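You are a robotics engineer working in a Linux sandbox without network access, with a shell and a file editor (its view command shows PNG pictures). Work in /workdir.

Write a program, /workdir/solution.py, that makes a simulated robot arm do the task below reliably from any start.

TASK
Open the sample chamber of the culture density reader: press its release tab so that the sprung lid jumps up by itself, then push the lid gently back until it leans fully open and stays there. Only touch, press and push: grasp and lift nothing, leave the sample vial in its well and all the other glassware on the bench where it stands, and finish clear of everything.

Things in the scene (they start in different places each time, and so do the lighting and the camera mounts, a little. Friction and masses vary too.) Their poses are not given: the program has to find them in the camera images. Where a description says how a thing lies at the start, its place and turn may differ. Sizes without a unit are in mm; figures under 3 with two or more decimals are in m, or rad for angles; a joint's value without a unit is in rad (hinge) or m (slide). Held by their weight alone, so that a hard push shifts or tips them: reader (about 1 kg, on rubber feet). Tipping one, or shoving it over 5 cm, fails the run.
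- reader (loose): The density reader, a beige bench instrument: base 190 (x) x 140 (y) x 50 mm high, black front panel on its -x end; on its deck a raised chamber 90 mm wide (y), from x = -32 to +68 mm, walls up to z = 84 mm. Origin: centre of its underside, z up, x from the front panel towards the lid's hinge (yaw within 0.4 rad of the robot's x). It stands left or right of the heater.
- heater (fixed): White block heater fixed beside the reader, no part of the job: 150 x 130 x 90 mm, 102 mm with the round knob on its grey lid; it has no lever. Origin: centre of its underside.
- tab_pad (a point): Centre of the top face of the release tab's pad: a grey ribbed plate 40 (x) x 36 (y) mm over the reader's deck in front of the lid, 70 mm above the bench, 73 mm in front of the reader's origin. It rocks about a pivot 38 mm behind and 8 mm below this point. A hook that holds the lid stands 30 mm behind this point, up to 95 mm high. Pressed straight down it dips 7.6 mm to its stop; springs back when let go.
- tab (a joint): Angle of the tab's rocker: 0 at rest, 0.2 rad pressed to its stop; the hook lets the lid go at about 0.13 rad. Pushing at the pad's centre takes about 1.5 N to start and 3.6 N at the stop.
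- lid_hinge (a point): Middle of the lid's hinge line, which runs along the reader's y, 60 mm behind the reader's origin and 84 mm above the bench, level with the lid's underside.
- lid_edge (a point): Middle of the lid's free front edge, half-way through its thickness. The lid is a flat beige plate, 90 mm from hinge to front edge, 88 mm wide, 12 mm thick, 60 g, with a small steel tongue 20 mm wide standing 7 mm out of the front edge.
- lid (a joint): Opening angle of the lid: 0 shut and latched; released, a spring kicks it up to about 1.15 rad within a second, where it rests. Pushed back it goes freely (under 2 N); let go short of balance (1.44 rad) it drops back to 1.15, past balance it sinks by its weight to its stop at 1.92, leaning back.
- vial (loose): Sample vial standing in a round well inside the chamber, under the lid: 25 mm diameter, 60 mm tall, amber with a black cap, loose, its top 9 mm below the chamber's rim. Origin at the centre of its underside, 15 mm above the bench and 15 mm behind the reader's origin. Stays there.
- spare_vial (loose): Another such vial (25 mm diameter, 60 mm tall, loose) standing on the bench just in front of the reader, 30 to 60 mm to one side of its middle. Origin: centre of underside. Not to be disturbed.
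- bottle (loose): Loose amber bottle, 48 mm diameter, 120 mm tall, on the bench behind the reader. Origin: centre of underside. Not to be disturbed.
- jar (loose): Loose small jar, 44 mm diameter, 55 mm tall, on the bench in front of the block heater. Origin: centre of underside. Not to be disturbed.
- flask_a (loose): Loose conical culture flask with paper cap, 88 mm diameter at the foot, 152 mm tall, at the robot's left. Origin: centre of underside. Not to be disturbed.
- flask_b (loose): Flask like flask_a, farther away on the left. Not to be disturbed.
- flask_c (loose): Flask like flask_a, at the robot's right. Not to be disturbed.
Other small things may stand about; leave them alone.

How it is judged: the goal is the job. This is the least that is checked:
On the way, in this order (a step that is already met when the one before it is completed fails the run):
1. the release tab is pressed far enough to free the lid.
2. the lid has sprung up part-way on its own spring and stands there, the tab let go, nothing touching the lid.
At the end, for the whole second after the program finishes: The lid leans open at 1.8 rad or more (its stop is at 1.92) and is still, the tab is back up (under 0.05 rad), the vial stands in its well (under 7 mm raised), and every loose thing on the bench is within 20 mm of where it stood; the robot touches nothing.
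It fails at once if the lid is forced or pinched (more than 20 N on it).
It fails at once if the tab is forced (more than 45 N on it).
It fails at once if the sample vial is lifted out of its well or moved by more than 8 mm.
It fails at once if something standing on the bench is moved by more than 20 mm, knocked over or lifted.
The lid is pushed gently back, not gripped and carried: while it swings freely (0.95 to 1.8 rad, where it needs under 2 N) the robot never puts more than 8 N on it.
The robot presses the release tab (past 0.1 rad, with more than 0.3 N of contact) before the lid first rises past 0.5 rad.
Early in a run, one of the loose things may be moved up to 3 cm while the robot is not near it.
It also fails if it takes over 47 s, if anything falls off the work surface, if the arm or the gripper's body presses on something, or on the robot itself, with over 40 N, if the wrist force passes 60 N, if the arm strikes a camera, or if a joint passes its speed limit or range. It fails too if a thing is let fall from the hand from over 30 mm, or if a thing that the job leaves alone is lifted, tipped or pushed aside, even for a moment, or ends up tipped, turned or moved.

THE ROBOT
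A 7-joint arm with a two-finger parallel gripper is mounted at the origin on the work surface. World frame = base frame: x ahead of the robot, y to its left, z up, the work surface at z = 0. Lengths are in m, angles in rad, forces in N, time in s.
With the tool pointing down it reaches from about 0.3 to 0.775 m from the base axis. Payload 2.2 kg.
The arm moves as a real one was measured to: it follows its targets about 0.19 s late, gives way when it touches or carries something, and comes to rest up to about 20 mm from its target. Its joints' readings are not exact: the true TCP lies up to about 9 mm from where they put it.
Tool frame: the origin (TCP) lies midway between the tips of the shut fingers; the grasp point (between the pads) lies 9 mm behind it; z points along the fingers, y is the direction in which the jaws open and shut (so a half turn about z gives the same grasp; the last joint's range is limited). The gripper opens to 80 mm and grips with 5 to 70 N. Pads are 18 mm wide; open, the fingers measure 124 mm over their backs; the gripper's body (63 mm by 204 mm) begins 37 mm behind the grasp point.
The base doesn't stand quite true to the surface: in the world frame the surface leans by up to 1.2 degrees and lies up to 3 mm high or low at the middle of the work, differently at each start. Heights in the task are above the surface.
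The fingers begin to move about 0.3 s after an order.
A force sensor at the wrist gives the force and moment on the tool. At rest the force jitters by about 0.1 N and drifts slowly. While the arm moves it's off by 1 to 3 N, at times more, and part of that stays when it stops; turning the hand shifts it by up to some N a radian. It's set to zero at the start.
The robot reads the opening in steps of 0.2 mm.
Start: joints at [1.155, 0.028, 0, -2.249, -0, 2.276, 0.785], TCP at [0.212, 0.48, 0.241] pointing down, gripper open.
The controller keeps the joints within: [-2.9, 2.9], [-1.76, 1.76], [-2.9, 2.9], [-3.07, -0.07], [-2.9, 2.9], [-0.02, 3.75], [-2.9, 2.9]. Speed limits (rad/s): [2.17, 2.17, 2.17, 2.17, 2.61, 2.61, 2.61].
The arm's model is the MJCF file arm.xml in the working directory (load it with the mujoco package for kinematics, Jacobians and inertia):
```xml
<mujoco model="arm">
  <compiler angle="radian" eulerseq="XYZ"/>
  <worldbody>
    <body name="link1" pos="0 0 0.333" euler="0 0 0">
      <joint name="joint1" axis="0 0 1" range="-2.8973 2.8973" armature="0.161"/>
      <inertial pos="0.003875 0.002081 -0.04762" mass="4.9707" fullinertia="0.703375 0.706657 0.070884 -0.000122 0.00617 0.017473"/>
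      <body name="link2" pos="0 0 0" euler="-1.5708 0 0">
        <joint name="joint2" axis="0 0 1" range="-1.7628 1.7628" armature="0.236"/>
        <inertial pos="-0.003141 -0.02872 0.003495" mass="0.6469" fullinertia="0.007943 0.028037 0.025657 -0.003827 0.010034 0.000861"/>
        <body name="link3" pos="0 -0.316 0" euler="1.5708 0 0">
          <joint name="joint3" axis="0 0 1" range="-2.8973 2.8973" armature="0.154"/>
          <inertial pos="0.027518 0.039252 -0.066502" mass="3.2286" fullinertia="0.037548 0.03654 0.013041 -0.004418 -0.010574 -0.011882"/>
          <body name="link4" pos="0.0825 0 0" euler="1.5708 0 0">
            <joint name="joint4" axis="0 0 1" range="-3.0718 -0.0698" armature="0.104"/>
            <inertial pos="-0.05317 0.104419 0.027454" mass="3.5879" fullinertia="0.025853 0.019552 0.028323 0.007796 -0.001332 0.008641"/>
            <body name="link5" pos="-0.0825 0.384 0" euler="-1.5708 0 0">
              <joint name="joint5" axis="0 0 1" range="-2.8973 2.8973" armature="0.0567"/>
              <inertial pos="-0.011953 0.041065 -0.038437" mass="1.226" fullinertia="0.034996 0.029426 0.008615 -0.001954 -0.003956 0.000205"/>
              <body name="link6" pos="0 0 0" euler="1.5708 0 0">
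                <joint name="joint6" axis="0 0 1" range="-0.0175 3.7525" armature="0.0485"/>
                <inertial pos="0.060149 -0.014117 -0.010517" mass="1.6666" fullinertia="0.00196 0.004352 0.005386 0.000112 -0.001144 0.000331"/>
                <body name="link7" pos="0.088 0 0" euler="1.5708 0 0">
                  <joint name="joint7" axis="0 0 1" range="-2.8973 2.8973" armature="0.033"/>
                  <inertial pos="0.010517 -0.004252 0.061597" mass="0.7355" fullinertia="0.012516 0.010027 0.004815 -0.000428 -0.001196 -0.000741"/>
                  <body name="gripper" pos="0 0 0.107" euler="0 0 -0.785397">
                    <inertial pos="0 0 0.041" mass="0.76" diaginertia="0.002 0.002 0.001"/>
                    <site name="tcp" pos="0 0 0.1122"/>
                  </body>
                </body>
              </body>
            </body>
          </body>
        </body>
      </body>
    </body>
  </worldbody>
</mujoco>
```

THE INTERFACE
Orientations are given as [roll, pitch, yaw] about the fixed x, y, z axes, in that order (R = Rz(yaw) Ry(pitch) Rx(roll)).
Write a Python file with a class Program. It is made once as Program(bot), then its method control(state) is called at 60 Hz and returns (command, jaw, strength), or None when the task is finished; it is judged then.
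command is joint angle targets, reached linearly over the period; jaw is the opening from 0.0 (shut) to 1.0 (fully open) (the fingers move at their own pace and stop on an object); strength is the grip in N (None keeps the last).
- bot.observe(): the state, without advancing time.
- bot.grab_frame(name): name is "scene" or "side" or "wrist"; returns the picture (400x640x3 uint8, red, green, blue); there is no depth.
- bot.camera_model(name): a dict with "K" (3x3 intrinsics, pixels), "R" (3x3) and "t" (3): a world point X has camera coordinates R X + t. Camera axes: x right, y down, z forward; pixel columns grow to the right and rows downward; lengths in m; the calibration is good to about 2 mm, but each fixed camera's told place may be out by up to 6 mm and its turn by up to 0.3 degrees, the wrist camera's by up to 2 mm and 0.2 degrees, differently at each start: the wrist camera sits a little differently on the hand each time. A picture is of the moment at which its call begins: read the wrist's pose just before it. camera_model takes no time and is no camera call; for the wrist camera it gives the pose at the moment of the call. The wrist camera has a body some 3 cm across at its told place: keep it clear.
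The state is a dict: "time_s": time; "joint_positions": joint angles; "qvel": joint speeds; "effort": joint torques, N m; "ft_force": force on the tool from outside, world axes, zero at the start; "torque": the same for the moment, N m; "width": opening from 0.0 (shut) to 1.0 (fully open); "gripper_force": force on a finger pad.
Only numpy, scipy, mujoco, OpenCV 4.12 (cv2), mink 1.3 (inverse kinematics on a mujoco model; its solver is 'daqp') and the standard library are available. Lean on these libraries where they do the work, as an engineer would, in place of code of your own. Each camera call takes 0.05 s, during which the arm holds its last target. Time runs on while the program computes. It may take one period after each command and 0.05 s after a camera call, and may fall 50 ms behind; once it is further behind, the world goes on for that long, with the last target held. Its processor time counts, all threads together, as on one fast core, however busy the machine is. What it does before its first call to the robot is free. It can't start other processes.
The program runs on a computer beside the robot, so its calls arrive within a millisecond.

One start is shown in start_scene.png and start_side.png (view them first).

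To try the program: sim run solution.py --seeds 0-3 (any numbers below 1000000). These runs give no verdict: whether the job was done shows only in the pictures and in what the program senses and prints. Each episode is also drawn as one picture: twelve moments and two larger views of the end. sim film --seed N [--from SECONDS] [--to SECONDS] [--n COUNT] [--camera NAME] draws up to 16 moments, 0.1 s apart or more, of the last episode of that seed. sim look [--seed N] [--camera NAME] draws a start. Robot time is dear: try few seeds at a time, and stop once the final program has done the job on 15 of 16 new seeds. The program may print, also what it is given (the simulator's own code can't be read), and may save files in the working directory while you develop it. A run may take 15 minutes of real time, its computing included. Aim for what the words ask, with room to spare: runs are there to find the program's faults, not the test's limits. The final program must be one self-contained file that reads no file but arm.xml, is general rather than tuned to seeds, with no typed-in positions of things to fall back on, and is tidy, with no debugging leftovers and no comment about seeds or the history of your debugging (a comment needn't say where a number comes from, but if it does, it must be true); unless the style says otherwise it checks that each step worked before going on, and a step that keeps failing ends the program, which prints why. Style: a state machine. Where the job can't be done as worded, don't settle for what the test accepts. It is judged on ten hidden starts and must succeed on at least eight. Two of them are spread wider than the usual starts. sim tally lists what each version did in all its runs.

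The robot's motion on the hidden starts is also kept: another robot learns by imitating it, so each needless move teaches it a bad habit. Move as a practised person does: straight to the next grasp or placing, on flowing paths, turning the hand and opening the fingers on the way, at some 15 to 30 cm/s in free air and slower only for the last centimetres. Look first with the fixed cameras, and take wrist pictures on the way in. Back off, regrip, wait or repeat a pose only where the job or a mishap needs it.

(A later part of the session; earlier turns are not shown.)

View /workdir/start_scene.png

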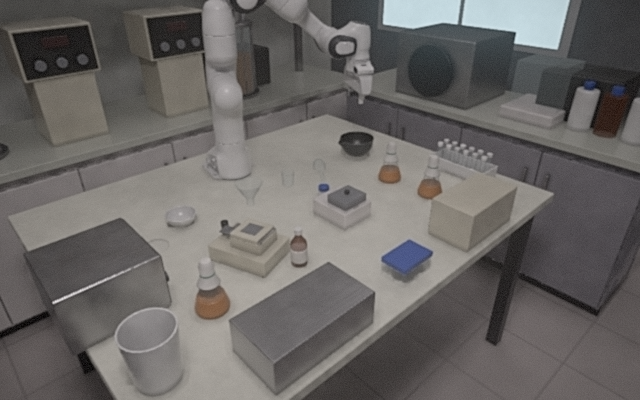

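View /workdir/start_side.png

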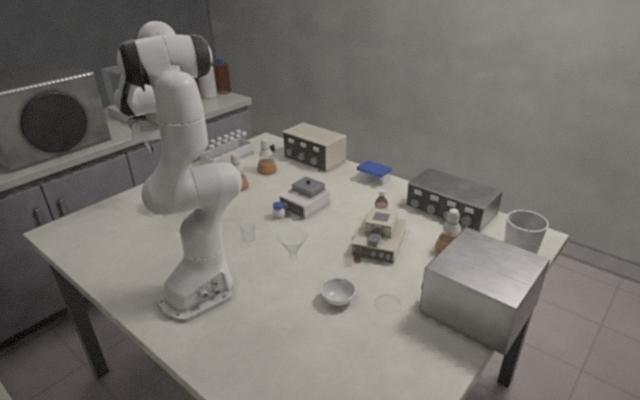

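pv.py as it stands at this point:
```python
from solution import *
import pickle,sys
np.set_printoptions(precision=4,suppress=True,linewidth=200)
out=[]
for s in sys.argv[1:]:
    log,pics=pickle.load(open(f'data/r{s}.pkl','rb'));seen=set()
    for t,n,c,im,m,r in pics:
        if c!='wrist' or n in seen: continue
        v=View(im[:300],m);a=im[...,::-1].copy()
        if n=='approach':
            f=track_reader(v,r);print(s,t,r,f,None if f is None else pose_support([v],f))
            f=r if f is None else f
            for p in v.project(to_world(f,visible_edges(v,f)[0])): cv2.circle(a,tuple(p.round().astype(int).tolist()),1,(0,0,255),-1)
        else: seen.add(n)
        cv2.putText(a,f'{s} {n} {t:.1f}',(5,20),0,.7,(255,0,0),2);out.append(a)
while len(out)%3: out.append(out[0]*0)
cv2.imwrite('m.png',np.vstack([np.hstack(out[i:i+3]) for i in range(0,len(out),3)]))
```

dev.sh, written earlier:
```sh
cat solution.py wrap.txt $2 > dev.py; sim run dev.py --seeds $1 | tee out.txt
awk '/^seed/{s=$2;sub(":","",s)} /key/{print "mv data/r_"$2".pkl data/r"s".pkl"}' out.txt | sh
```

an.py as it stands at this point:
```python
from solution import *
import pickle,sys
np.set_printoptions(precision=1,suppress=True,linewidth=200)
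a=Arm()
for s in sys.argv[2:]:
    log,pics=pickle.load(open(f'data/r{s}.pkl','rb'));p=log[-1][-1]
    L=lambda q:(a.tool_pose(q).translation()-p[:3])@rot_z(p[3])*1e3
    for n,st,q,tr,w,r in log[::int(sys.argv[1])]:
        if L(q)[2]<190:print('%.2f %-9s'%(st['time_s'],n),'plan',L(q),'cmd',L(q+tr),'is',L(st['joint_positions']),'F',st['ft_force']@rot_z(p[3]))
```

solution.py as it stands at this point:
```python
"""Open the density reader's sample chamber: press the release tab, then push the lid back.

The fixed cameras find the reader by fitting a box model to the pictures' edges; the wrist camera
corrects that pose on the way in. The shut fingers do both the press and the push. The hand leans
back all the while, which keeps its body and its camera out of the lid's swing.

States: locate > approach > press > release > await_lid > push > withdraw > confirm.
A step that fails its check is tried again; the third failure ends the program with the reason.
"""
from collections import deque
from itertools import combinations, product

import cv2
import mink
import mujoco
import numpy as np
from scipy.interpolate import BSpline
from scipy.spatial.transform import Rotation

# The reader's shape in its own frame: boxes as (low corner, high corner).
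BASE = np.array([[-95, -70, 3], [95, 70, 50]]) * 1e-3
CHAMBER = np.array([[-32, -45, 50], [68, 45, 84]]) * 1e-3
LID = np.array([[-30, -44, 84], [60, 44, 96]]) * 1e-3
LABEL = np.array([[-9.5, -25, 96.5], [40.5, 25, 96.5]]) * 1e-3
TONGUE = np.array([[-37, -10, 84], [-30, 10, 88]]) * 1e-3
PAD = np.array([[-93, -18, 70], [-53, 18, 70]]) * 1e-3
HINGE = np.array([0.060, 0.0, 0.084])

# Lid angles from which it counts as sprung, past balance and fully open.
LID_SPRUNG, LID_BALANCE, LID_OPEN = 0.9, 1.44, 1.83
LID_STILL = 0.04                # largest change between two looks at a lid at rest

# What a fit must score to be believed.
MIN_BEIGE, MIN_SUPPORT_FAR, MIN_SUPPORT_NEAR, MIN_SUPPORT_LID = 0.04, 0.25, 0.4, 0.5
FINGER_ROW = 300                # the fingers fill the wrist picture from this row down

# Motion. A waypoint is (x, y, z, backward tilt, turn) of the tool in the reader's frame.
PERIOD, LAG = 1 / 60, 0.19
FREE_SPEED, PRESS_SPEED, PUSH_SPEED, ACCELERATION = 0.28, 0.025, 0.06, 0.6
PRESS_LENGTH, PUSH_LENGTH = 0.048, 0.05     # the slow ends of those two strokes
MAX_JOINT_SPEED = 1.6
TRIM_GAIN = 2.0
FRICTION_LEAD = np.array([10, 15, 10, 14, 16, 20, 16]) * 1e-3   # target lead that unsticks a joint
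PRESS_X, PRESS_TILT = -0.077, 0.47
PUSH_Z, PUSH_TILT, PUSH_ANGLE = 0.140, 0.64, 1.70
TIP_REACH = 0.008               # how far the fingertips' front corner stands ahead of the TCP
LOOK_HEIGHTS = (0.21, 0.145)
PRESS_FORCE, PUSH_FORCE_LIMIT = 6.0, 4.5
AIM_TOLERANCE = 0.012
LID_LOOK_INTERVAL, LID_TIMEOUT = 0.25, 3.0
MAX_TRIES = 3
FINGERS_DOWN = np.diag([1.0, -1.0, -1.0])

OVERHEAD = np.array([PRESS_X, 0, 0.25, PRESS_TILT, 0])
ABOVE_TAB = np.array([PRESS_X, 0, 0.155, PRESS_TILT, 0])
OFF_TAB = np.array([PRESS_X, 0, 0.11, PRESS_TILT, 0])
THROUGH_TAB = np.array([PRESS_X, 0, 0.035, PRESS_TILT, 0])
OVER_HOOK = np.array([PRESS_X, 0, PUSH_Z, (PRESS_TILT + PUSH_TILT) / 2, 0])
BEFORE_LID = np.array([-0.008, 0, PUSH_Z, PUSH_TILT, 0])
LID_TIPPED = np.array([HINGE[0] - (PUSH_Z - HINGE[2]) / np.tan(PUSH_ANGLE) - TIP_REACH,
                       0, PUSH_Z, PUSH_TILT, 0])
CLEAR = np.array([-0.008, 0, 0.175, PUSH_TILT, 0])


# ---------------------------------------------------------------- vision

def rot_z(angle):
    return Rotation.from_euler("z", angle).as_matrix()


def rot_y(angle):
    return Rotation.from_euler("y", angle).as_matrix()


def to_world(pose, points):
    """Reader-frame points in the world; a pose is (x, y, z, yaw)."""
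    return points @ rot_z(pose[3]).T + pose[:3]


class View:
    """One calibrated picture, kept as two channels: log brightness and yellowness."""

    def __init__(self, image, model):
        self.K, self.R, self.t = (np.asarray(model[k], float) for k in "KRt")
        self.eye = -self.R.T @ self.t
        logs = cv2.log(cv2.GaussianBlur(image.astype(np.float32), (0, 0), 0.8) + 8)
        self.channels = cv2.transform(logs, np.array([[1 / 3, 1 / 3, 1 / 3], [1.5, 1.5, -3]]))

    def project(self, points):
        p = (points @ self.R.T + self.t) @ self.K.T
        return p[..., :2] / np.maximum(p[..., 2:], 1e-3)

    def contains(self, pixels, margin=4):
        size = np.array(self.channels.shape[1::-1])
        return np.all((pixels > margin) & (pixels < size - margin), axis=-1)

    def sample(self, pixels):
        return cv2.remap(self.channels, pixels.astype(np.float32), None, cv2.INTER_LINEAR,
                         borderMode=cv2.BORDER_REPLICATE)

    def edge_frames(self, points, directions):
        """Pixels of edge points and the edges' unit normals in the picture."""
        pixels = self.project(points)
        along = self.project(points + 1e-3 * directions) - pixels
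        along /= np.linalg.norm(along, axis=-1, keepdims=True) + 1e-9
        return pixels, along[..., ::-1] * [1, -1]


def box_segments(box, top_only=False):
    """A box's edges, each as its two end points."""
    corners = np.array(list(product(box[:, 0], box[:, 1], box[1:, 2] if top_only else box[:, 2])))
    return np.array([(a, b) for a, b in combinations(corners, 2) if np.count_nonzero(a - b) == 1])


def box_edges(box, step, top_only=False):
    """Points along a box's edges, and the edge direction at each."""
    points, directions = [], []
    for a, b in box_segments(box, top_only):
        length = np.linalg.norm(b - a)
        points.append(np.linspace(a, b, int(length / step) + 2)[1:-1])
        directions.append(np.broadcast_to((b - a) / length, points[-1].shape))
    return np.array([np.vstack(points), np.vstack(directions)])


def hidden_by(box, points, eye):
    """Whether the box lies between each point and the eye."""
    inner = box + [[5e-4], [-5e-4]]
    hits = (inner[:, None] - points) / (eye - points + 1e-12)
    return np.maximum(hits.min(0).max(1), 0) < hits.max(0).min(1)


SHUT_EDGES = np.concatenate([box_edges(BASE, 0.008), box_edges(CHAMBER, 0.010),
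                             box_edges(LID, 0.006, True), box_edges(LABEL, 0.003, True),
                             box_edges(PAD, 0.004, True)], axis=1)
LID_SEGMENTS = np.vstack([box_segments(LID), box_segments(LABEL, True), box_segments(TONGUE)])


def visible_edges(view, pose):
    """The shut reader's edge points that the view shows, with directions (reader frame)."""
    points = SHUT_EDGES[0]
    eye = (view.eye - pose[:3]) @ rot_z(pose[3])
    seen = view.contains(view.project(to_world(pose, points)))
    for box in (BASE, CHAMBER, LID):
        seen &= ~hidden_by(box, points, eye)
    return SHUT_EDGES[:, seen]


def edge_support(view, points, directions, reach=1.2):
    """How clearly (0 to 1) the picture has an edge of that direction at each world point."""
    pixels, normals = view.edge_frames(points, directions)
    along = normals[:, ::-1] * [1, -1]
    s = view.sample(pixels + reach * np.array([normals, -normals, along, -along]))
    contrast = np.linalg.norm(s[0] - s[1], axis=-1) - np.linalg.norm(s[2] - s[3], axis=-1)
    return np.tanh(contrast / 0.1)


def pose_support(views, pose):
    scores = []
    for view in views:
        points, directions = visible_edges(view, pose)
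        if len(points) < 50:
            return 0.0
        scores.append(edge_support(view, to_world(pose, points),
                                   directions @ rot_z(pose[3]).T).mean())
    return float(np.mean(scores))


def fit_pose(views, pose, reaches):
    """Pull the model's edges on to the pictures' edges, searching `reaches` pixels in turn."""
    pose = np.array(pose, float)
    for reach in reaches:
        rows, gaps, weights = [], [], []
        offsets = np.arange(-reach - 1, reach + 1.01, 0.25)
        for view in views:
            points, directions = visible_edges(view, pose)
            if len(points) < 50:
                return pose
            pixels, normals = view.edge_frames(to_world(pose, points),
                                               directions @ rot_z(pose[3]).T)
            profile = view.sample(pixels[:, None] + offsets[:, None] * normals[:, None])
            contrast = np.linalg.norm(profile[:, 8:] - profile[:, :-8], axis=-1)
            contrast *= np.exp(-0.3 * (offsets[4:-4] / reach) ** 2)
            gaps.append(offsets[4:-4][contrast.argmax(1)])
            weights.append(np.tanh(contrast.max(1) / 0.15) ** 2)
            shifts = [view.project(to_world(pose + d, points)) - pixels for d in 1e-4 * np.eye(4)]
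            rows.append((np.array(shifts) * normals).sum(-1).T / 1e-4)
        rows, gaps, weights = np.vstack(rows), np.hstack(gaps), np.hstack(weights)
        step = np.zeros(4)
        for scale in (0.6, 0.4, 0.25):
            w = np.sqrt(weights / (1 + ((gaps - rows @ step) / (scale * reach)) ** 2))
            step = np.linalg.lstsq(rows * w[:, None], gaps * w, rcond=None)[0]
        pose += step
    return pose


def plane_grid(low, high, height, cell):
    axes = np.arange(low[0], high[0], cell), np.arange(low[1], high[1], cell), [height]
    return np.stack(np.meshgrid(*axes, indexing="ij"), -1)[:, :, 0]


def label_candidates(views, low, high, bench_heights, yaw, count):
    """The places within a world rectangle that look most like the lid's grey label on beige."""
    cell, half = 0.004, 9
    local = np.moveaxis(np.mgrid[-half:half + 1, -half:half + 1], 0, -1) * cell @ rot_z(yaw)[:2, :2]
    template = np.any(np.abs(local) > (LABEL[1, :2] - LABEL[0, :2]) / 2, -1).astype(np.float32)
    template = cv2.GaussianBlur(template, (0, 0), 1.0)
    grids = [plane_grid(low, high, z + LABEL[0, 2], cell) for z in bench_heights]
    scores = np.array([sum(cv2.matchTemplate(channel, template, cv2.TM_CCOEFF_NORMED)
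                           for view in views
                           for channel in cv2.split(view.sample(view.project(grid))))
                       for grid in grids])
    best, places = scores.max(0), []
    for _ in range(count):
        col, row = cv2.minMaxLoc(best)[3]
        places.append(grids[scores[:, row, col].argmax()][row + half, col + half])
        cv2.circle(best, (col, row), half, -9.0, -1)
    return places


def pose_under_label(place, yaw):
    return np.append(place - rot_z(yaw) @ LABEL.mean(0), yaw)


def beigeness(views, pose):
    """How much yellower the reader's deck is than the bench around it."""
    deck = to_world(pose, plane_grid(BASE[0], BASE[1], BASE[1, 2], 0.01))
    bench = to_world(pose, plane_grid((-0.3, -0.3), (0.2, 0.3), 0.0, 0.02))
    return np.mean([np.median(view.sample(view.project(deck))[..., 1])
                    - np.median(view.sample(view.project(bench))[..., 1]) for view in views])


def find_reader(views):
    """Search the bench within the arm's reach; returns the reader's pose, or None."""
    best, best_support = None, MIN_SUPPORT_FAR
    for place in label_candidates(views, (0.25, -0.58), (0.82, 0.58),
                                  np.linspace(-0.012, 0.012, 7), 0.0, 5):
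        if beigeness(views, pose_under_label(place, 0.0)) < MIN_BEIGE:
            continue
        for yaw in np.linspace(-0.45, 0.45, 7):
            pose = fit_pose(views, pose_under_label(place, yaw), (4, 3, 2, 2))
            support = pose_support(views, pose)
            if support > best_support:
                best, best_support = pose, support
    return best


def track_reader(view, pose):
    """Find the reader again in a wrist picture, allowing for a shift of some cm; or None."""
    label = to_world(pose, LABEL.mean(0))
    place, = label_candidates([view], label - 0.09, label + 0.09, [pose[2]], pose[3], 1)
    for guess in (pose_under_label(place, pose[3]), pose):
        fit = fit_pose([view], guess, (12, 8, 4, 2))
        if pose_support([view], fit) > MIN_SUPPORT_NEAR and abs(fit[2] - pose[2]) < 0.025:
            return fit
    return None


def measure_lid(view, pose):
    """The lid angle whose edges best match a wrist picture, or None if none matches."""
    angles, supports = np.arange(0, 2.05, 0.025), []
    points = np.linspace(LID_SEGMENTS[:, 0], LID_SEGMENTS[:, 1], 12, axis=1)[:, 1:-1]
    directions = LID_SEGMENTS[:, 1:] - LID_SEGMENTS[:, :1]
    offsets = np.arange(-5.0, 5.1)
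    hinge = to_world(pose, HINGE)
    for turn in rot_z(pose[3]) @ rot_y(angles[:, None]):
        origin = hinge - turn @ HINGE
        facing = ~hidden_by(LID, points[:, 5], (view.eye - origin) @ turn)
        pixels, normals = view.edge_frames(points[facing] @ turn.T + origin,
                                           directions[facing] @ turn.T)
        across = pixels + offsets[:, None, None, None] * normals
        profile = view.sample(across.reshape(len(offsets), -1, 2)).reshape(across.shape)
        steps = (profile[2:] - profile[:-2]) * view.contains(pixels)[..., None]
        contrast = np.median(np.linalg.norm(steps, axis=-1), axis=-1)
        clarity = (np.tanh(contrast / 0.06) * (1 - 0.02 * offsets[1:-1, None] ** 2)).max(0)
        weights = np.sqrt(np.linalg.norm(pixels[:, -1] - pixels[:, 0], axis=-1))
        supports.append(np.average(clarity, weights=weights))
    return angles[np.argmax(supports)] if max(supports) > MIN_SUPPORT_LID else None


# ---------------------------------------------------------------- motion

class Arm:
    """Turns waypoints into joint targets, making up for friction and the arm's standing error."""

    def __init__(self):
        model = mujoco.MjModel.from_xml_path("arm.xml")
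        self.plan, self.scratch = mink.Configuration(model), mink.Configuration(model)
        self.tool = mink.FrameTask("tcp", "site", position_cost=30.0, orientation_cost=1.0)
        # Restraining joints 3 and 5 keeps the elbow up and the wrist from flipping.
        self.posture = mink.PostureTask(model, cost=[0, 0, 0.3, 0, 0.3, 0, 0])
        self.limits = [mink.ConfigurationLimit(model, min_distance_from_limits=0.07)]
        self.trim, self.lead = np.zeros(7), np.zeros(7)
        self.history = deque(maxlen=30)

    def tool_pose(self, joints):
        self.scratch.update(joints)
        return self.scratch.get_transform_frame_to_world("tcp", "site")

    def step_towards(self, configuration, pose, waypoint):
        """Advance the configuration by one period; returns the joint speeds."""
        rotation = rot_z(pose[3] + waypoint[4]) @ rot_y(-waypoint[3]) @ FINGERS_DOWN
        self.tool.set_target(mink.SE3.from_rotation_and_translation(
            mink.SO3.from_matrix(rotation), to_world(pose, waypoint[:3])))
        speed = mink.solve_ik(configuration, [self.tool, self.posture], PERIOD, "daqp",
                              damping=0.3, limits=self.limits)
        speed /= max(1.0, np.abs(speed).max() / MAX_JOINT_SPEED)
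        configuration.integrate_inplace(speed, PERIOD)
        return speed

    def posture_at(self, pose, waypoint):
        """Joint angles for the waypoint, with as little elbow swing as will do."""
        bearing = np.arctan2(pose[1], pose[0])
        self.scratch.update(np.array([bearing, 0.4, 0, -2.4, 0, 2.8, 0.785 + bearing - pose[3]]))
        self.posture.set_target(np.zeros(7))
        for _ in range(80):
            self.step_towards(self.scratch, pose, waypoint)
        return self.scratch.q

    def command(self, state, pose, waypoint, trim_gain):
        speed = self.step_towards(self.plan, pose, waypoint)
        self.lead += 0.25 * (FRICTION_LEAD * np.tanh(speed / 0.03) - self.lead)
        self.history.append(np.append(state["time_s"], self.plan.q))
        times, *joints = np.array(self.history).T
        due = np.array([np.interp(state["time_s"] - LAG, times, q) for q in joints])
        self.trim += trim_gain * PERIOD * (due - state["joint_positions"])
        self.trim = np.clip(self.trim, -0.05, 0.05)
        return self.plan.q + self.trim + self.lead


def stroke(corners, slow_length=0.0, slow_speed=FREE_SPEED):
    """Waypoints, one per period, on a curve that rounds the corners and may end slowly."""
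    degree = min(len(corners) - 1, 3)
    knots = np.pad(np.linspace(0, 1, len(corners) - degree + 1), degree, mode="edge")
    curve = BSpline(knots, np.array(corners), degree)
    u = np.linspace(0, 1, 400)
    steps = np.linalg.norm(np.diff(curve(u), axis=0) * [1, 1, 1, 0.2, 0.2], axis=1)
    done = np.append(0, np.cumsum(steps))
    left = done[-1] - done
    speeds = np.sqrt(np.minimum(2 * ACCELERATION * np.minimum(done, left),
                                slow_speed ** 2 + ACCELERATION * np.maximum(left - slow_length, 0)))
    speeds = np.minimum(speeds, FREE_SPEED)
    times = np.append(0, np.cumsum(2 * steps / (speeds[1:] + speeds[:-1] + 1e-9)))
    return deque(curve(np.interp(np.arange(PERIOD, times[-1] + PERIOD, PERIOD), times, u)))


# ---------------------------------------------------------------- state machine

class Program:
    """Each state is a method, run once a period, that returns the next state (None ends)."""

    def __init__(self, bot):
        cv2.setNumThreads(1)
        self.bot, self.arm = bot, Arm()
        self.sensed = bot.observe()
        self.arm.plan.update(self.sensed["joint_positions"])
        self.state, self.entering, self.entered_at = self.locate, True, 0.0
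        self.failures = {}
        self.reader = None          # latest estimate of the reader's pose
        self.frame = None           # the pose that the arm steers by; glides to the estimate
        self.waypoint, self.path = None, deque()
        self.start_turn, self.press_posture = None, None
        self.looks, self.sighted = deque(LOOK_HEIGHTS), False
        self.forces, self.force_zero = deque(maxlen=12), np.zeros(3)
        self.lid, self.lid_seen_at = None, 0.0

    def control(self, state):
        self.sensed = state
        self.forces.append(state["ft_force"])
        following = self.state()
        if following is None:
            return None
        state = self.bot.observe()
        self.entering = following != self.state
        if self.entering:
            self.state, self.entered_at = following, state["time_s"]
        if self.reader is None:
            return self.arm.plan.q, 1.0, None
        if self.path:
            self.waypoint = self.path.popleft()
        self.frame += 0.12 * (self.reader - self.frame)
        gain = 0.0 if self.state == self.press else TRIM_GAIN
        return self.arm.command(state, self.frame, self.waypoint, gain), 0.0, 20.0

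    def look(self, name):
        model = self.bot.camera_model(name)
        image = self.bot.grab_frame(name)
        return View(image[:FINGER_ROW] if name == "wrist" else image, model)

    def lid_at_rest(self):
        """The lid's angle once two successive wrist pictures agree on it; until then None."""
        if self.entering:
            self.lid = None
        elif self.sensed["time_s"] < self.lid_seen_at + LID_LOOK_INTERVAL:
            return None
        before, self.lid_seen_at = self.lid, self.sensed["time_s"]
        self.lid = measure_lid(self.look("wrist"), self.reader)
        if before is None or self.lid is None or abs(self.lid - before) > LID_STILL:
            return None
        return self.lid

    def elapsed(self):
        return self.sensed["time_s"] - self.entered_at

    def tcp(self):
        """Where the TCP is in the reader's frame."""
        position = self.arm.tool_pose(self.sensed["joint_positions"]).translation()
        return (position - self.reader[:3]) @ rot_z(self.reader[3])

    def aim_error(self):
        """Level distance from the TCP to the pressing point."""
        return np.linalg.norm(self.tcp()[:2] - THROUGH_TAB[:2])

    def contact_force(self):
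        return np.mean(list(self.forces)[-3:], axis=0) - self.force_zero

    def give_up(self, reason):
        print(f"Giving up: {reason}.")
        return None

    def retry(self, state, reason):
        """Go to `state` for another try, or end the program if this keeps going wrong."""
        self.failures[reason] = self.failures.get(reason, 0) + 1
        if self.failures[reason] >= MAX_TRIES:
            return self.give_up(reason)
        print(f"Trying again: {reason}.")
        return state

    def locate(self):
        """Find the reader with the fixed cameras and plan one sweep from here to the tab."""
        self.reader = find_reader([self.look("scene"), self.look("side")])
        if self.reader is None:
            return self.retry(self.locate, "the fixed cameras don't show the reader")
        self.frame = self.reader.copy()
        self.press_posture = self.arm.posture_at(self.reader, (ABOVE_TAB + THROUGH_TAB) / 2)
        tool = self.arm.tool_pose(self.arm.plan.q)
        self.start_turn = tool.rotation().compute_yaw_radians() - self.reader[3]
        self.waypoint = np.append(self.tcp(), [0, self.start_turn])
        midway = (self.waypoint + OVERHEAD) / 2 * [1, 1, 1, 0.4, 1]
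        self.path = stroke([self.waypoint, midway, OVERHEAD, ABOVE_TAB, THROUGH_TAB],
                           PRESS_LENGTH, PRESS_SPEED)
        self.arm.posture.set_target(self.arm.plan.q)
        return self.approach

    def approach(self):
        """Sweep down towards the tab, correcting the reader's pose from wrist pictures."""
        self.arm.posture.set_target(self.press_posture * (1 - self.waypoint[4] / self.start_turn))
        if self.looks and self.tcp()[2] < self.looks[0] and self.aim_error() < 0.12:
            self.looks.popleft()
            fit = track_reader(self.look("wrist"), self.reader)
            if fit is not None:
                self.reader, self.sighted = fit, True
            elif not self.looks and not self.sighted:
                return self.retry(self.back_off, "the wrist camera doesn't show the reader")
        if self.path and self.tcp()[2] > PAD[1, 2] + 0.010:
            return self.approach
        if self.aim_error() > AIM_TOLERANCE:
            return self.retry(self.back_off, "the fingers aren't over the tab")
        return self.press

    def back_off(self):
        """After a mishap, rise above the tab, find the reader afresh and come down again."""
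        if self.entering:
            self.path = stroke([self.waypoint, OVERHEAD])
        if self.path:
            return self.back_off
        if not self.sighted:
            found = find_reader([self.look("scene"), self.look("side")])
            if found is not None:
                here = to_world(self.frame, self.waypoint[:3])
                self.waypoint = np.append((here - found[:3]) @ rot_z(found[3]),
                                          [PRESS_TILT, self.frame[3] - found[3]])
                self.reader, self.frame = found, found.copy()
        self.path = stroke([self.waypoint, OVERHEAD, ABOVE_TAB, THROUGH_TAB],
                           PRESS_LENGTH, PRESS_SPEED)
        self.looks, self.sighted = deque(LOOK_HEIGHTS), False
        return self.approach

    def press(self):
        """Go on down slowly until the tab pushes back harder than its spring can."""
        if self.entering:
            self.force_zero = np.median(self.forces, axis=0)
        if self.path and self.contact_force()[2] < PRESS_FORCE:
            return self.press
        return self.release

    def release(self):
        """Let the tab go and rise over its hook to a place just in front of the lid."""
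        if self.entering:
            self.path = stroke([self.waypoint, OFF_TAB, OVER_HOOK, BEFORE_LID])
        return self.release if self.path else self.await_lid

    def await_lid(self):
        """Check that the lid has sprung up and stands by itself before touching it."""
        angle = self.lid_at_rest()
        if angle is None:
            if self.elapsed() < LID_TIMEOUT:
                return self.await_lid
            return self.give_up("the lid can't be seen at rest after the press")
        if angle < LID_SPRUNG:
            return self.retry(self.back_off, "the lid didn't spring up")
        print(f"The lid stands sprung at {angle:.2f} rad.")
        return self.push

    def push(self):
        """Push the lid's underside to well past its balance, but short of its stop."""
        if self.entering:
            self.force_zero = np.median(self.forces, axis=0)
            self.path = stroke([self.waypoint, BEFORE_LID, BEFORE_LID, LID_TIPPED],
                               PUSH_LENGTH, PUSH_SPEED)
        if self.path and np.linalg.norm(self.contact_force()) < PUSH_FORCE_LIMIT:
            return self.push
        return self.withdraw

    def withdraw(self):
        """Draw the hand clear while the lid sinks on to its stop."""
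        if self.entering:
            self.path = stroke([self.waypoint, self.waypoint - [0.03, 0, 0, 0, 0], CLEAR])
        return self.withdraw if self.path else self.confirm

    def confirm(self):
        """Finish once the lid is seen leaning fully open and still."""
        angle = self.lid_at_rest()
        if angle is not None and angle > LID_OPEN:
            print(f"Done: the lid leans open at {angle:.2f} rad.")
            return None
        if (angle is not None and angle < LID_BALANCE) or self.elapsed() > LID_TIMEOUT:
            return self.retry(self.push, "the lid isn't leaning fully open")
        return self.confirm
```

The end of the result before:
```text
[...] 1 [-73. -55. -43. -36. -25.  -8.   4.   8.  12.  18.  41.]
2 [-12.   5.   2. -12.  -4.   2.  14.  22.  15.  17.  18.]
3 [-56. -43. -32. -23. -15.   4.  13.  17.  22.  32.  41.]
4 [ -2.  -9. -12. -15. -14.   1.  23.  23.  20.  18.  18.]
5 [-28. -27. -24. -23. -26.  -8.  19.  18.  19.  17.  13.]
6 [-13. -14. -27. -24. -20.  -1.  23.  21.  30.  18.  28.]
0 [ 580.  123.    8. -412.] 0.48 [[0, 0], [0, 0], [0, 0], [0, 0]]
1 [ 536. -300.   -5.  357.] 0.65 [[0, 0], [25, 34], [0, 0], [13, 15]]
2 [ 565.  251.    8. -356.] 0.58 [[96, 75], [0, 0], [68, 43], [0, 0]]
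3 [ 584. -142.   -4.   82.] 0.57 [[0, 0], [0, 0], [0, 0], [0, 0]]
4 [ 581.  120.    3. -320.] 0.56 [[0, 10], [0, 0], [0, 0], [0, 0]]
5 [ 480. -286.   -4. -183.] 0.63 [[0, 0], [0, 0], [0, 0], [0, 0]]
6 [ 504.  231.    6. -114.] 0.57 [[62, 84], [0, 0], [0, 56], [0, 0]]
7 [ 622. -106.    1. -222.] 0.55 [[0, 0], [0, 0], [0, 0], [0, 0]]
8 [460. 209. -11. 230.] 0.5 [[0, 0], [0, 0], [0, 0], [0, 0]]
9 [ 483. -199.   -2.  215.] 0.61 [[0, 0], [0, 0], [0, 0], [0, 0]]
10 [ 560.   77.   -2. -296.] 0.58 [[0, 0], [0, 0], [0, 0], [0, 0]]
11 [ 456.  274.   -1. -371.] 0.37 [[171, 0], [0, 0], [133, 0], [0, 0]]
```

```bash
cd /workdir; python - <<'E'
s=open('solution.py').read()
def R(a,b):
    global s
    assert s.count(a)==1,a
    s=s.replace(a,b)
R("TRIM_GAIN = 2.0\n","ERROR_GAIN, TRIM_GAIN = 0.5, 2.0\n")
R("# target lead that unsticks a joint\n","# target lead that unsticks a joint\nEXTRA_LAG = np.array([0, 0.05, 0, 0.06, 0, 0, 0])               # shoulder and elbow trail the rest\n")
R("0.25 * (FRICTION_LEAD * np.tanh(speed / 0.03) - self.lead)","0.25 * (FRICTION_LEAD * np.tanh(speed / 0.03) + EXTRA_LAG * speed - self.lead)")
R("waypoint, trim_gain):","waypoint):")
R('''        self.trim += trim_gain * PERIOD * (due - state["joint_positions"])
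        self.trim = np.clip(self.trim, -0.05, 0.05)
        return self.plan.q + self.trim + self.lead
''','''        error = due - state["joint_positions"]
        self.trim = np.clip(self.trim + TRIM_GAIN * PERIOD * error, -0.05, 0.05)
        return self.plan.q + self.lead + self.trim + ERROR_GAIN * error
''')
R("        gain = 0.0 if self.state == self.press else TRIM_GAIN\n","")
R("self.waypoint, gain)","self.waypoint)")
R("6.0, 4.5","5.5, 4.5")
R("0.28, 0.025, 0.06, 0.6","0.28, 0.02, 0.06, 0.6")
R("0.048, 0.05 ","0.046, 0.05 ")
R("def rot_y(",'def rot_x(angle):\n    return Rotation.from_euler("x", angle).as_matrix()\n\n\ndef rot_y(')
R("        rotation = rot_z(pose[3] + waypoint[4]) @ rot_y(-waypoint[3]) @ FINGERS_DOWN\n","        rotation = rot_z(pose[3] + waypoint[4]) @ rot_x(self.lean) @ rot_y(-waypoint[3])\n")
R("from_matrix(rotation)","from_matrix(rotation @ FINGERS_DOWN)")
R("        self.trim, self.lead =","        self.lean = 0.0             # sideways lean of the hand, to the reader's right\n        self.trim, self.lead =")
R("TIP_REACH =","MAX_LEAN = 0.22                 # sideways, away from a flask that stands beside the tab\nTIP_REACH =")
R("def track_reader",'''def flask_crowding(views, pose):
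    """How much orange culture stands beside the tab: up to 1 on the left, -1 on the right."""
    strip = plane_grid((-0.22, 0.085), (0.02, 0.17), 0.025, 0.005)
    left, right = (max(np.mean(view.sample(view.project(to_world(pose, side)))[..., 1] > MIN_ORANGE)
                       for view in views) for side in (strip, strip * [1, -1, 1]))
    return np.clip((left - right) / 0.12, -1, 1)


def track_reader''')
R("# What a fit must score to be believed.\nMIN_BEIGE, MIN_SUPPORT_FAR, MIN_SUPPORT_NEAR, MIN_SUPPORT_LID = 0.04, 0.25, 0.4, 0.5","# What a colour or a fit must score to be believed.\nMIN_BEIGE, MIN_ORANGE = 0.04, 0.9\nMIN_SUPPORT_FAR, MIN_SUPPORT_NEAR, MIN_SUPPORT_LID = 0.25, 0.4, 0.5")
R("self.start_turn, self.press_posture = None, None","self.start_turn, self.press_posture, self.press_lean = None, None, 0.0")
R('''        self.reader = find_reader([self.look("scene"), self.look("side")])
''','''        views = [self.look("scene"), self.look("side")]
        self.reader = find_reader(views)
''')
R("        self.press_posture = self.arm","        self.arm.lean = self.press_lean = MAX_LEAN * flask_crowding(views, self.reader)\n        self.press_posture = self.arm")
R("        self.arm.posture.set_target(self.arm.plan.q)\n","        self.blend_posture()\n")
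R("        self.arm.posture.set_target(self.press_posture * (1 - self.waypoint[4] / self.start_turn))\n","        self.blend_posture()\n")
R("    def give_up(",'''    def blend_posture(self):
        """Bring in the pressing posture and the lean in step with the turn of the hand."""
        progress = 1 - self.waypoint[4] / self.start_turn
        self.arm.posture.set_target(progress * self.press_posture)
        self.arm.lean = progress * self.press_lean

    def give_up(''')
open('solution.py','w').write(s)
E
cat > fault.txt <<'E'
_Q=Program
_fr=find_reader
def find_reader(v): return _fr(v)+[0.022,0.022,0,0]
class Program(_Q):
    def press(s):
        return s.release if not s.failures else super().press()
    def push(s):
        r=super().push()
        return s.withdraw if len(s.failures)<2 and s.waypoint[0]>.028 else r
E
cat > sm.py <<'E'
from solution import *
import pickle,sys
np.set_printoptions(precision=1,suppress=True,linewidth=220)
a=Arm()
for s in sys.argv[1:]:
    log,pics=pickle.load(open(f'data/r{s}.pkl','rb'));p=log[-1][-1]
    L=lambda l,v=(0,0,0):(a.tool_pose(l[1]['joint_positions']).apply(np.array(v,float))-p[:3])@rot_z(p[3])*1e3
    S=lambda *n:[l for l in log if l[0] in n];F=lambda ls:np.array([l[1]['ft_force'] for l in ls])
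    pu=F(S('push')+S('withdraw')[:12]);pr=S('press','release')
    print(s,'reader',(p*1e3).round(),'corr',((p-log[0][-1])*1e3).round(),'press',L(S('press')[-1]),'pushdF %.1f'%np.linalg.norm(pu-pu[0],axis=1).max(),'apprF %.1f'%np.linalg.norm(F(S('approach')),axis=1).max(),
      'far',max((L(l) for l in S('push','withdraw')),key=lambda x:x[0]),'pushz %.0f-%.0f'%tuple(np.percentile([L(l)[2] for l in S('push') if L(l)[0]>15],[0,100])),'relx %.0f'%max(L(l)[0] for l in S('release','await_lid')),
      'cam %.0f'%min(np.linalg.norm((L(l,(.084,.012,-.092))-HINGE*1e3)[[0,2]])-97 for l in pr),'low %.0f'%min(L(l,(-.0315,y,-.046))[2] for l in pr for y in(-.072,.072)),'ends',[round(L(S('press')[-1],(0,y,-.046))[1]) for y in(-.102,.102)])
E
sh dev.sh 119; sh dev.sh 125; sh dev.sh 9 fault.txt; python sm.py 119 125 9; python an.py 8 119; python pv.py 119 125 9
```

View /workdir/m.png

```text
seed 119: ran (9.39 s, 0.12 s of it while the program computed)
  peaks (forces smoothed over 0.04 s; joint_speed as a share of its limit): {'wrist_N': 10.87, 'joint_speed': 0.33}
  printed:
    The lid stands sprung at 1.10 rad.
    Done: the lid leans open at 1.93 rad.
    key 940717
seed 119 drawn, picture: /workdir/pics/film_17_119.png
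1 run
seed 125: ran (9.1 s, 0.12 s of it while the program computed)
  peaks (forces smoothed over 0.04 s; joint_speed as a share of its limit): {'wrist_N': 12.38, 'joint_speed': 0.45}
  printed:
    The lid stands sprung at 1.10 rad.
    Done: the lid leans open at 1.93 rad.
    key 608207
seed 125 drawn, picture: /workdir/pics/film_18_125.png
1 run
seed 9: ran (11.04 s, 0.06 s of it while the program computed)
  peaks (forces smoothed over 0.04 s; joint_speed as a share of its limit): {'wrist_N': 1.89, 'joint_speed': 0.81}
  printed:
    Trying again: the fingers aren't over the tab.
    Trying again: the fingers aren't over the tab.
    Giving up: the fingers aren't over the tab.
    key 319270
seed 9 drawn, picture: /workdir/pics/film_19_9.png
1 run
119 reader [ 626.  236.    8. -286.] corr [5. 9. 1. 6.] press [-78.4   1.7  64.2] pushdF 1.5 apprF 2.4 far [ 59.8  -1.8 141.7] pushz 138-140 relx -9 cam 42 low 74 ends [91, -107]
125 reader [ 534.  303.    8. -254.] corr [ 4. 11.  9. 16.] press [-77.7   1.6  60.1] pushdF 1.7 apprF 3.4 far [ 59.7  -3.3 139.6] pushz 139-142 relx -9 cam 42 low 85 ends [102, -102]
2.36 approach  plan [-84.5  -6.2 164.5] cmd [-83.6   4.7 157.2] is [-109.    -0.9  207.7] F [-0.3 -1.4  1.3]
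2.54 approach  plan [-78.9  -3.  137.9] cmd [-75.1   9.2 133.6] is [-91.5  -7.3 165.5] F [-0.6 -1.8 -1.1]
2.73 approach  plan [-77.2  -1.5 115.9] cmd [-77.   15.3 115.7] is [-81.   -1.9 134.9] F [-0.4 -1.9 -0.7]
2.86 approach  plan [-77.1  -0.5  99.2] cmd [-74.8  13.8 101.2] is [-81.3   6.  118.8] F [-0.9 -1.   0. ]
2.99 approach  plan [-77.1  -0.2  87.7] cmd [-72.   10.5  92.7] is [-81.6   7.9 105.2] F [-0.9 -0.4 -0.5]
3.12 approach  plan [-77.1  -0.1  81.5] cmd [-72.1   8.7  87.7] is [-78.5   3.5  93.8] F [-0.4 -1.4 -0.4]
3.26 approach  plan [-77.1  -0.   78.6] cmd [-73.4   7.6  84.4] is [-76.5   0.7  85.5] F [-0.  -1.4  0.2]
3.39 approach  plan [-77.1   0.   76. ] cmd [-73.6   7.3  81.5] is [-77.7   1.2  80.2] F [-0.6 -1.2 -0.2]
3.52 press     plan [-77.1   0.   73.3] cmd [-73.2   6.9  78.7] is [-78.8   2.3  77.9] F [-0.7 -1.  -0.2]
3.66 press     plan [-77.    0.   70.6] cmd [-72.7   6.3  75.6] is [-78.5   2.1  76.5] F [-0.6 -1.1  0.5]
3.79 press     plan [-77.   0.  68.] cmd [-72.5   6.   72.3] is [-77.8   1.4  74.3] F [-2.  -0.9  1.5]
3.92 press     plan [-77.    0.   65.3] cmd [-72.1   5.6  69. ] is [-78.2   1.5  71.9] F [-1.7 -1.4  1.5]
4.06 press     plan [-77.   -0.   62.6] cmd [-71.8   5.3  65.5] is [-78.4   1.5  69.3] F [-1.7 -1.1  2.5]
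4.19 press     plan [-77.  -0.  60.] cmd [-71.4   4.9  62.1] is [-78.5   1.6  66.4] F [-2.3 -1.3  2.5]
4.33 release   plan [-77.   -0.   57.8] cmd [-71.4   4.   61.5] is [-78.4   1.8  64.1] F [-6.2 -4.4  8.4]
4.46 release   plan [-77.   -0.   64.4] cmd [-75.1  -1.   72.6] is [-78.3   1.8  64.1] F [-6.6 -4.5  8.4]
4.59 release   plan [-76.7  -0.   81.6] cmd [-75.9  -1.6  92.1] is [-78.3   1.9  64.6] F [-5.2 -3.9  4.4]
4.72 release   plan [-72.7  -0.  108.7] cmd [-71.9  -1.5 121.2] is [-76.4   2.6  69.6] F [-2.6 -1.6  0.2]
4.86 release   plan [-52.   -0.  132.7] cmd [-40.4   8.4 149. ] is [-67.8   3.6  89.8] F [-1.1 -1.6 -2.2]
4.99 release   plan [-28.   -0.  138.9] cmd [-13.3   2.6 148.9] is [-51.3   6.  126.9] F [-1.2 -1.9  1.6]
5.12 release   plan [-12.9  -0.  139.9] cmd [  0.5  -3.7 146. ] is [-33.2   2.4 147.7] F [-2.2 -0.2  0.9]
5.26 release   plan [ -7.9  -0.  140. ] cmd [ -2.8  -1.6 140.3] is [-16.7  -6.8 148.2] F [ 0.6 -2.5  0.5]
5.44 await_lid plan [ -7.9  -0.  140. ] cmd [ -8.5  -0.3 140.4] is [ -9.   -6.3 135.7] F [-0.5 -1.6 -0.8]
5.62 push      plan [ -7.6  -0.  140. ] cmd [ -7.1   0.8 141.5] is [ -9.3  -1.7 133.5] F [-0.8 -0.9  0.4]
5.76 push      plan [  0.4  -0.  140. ] cmd [  2.3   5.  138.2] is [ -8.4  -0.3 135.1] F [-0.8 -1.2  0.1]
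5.89 push      plan [ 10.4  -0.  140. ] cmd [ 12.1   5.7 138.9] is [ -6.6   1.  136.5] F [-1.  -1.5 -0.3]
6.03 push      plan [ 18.4  -0.  140. ] cmd [ 21.2   4.7 139.3] is [  0.5   2.4 138.3] F [-0.9 -0.8  0. ]
6.16 push      plan [ 26.4  -0.  140. ] cmd [ 30.7   3.9 139.6] is [ 11.2   1.2 138.9] F [-0.6 -1.1 -0.4]
6.29 push      plan [ 34.4  -0.  140. ] cmd [ 39.3   3.7 140.1] is [ 22.1  -1.1 138.2] F [-1.3 -0.8 -0.4]
6.42 push      plan [ 42.4  -0.  140. ] cmd [ 47.5   4.  140.7] is [ 30.5  -1.4 137.8] F [-0.6 -1.8  0.1]
6.56 push      plan [ 50.4  -0.  140. ] cmd [ 55.9   3.9 141.4] is [ 37.4   0.  138.2] F [-0.9 -1.3  0.3]
6.69 push      plan [ 58.  -0. 140.] cmd [ 63.9   3.4 141.8] is [ 45.1   0.5 139.1] F [-0.5 -0.8  0.4]
6.83 withdraw  plan [ 58.6  -0.  140. ] cmd [ 60.9   1.2 149.3] is [ 53.7   0.1 140. ] F [-1.  -0.3  0.1]
6.96 withdraw  plan [ 49.3  -0.  140.9] cmd [ 50.   -3.9 155.2] is [ 59.3  -1.4 141.2] F [-0.4 -1.5  0.1]
7.09 withdraw  plan [ 30.4  -0.  147.3] cmd [ 28.2  -7.6 161.3] is [ 59.1  -1.3 142.3] F [ 0.1 -0.6  0.2]
7.22 withdraw  plan [  8.6  -0.  160.9] cmd [  1.9  -9.2 171.7] is [ 49.8  -1.3 144. ] F [ 1.  -1.7 -0.6]
7.36 withdraw  plan [ -3.8  -0.  171.2] cmd [-13.4  -7.  178.8] is [ 28.1  -0.9 151.2] F [-0.7 -1.6  0. ]
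7.49 withdraw  plan [ -7.9  -0.  174.9] cmd [-16.6  -3.8 182.5] is [  3.6   2.6 164. ] F [-0.9 -1.4  0.7]
7.67 confirm   plan [ -7.9  -0.  174.9] cmd [-12.1  -1.3 181.4] is [-12.5   3.8 177.6] F [-1.8 -0.8  0.8]
7.86 confirm   plan [ -7.9  -0.  174.9] cmd [-10.5  -1.3 181.1] is [-10.3  -0.2 178.1] F [-0.3 -1.4  0.3]
7.99 confirm   plan [ -7.9  -0.  174.9] cmd [ -9.8  -1.1 180.5] is [-10.2  -0.8 177. ] F [-0.4 -1.2  0.1]
119 2.3583 [ 0.6208  0.2272  0.0067 -0.2921] [ 0.6265  0.2339  0.0075 -0.2901] 0.7815399765968323
119 2.6583 [ 0.6265  0.2339  0.0075 -0.2901] [ 0.6256  0.2358  0.0076 -0.2856] 0.775033175945282
125 2.0667 [ 0.5299  0.2924 -0.0017 -0.2693] [ 0.5355  0.303   0.0069 -0.2587] 0.7533340454101562
125 2.3167 [ 0.5355  0.303   0.0069 -0.2587] [ 0.5342  0.3031  0.0078 -0.2536] 0.7272858619689941
9 3.0583 [ 0.5046 -0.1766 -0.0018  0.2146] [ 0.4964 -0.2091  0.007   0.2259] 0.6728061437606812
9 3.3583 [ 0.4964 -0.2091  0.007   0.2259] [ 0.4957 -0.2083  0.007   0.2275] 0.7113768458366394
9 5.8417 [ 0.4957 -0.2083  0.007   0.2275] [ 0.4956 -0.2081  0.0063  0.228 ] 0.7274337410926819
9 6.1083 [ 0.4956 -0.2081  0.0063  0.228 ] [ 0.495  -0.2083  0.0059  0.2248] 0.7077355980873108
9 8.6417 [ 0.495  -0.2083  0.0059  0.2248] [ 0.4955 -0.2081  0.0062  0.2272] 0.719377875328064
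9 8.9083 [ 0.4955 -0.2081  0.0062  0.2272] [ 0.4951 -0.2083  0.0059  0.2267] 0.6933293342590332
Traceback (most recent call last):
  File "/workdir/sm.py", line 10, in <module>
    print(s,'reader',(p*1e3).round(),'corr',((p-log[0][-1])*1e3).round(),'press',L(S('press')[-1]),'pushdF %.1f'%np.linalg.norm(pu-pu[0],axis=1).max(),'apprF %.1f'%np.linalg.norm(F(S('approach')),axis=1).max(),
                                                                                   ~~~~~~~~~~^^^^
IndexError: list index out of range
```

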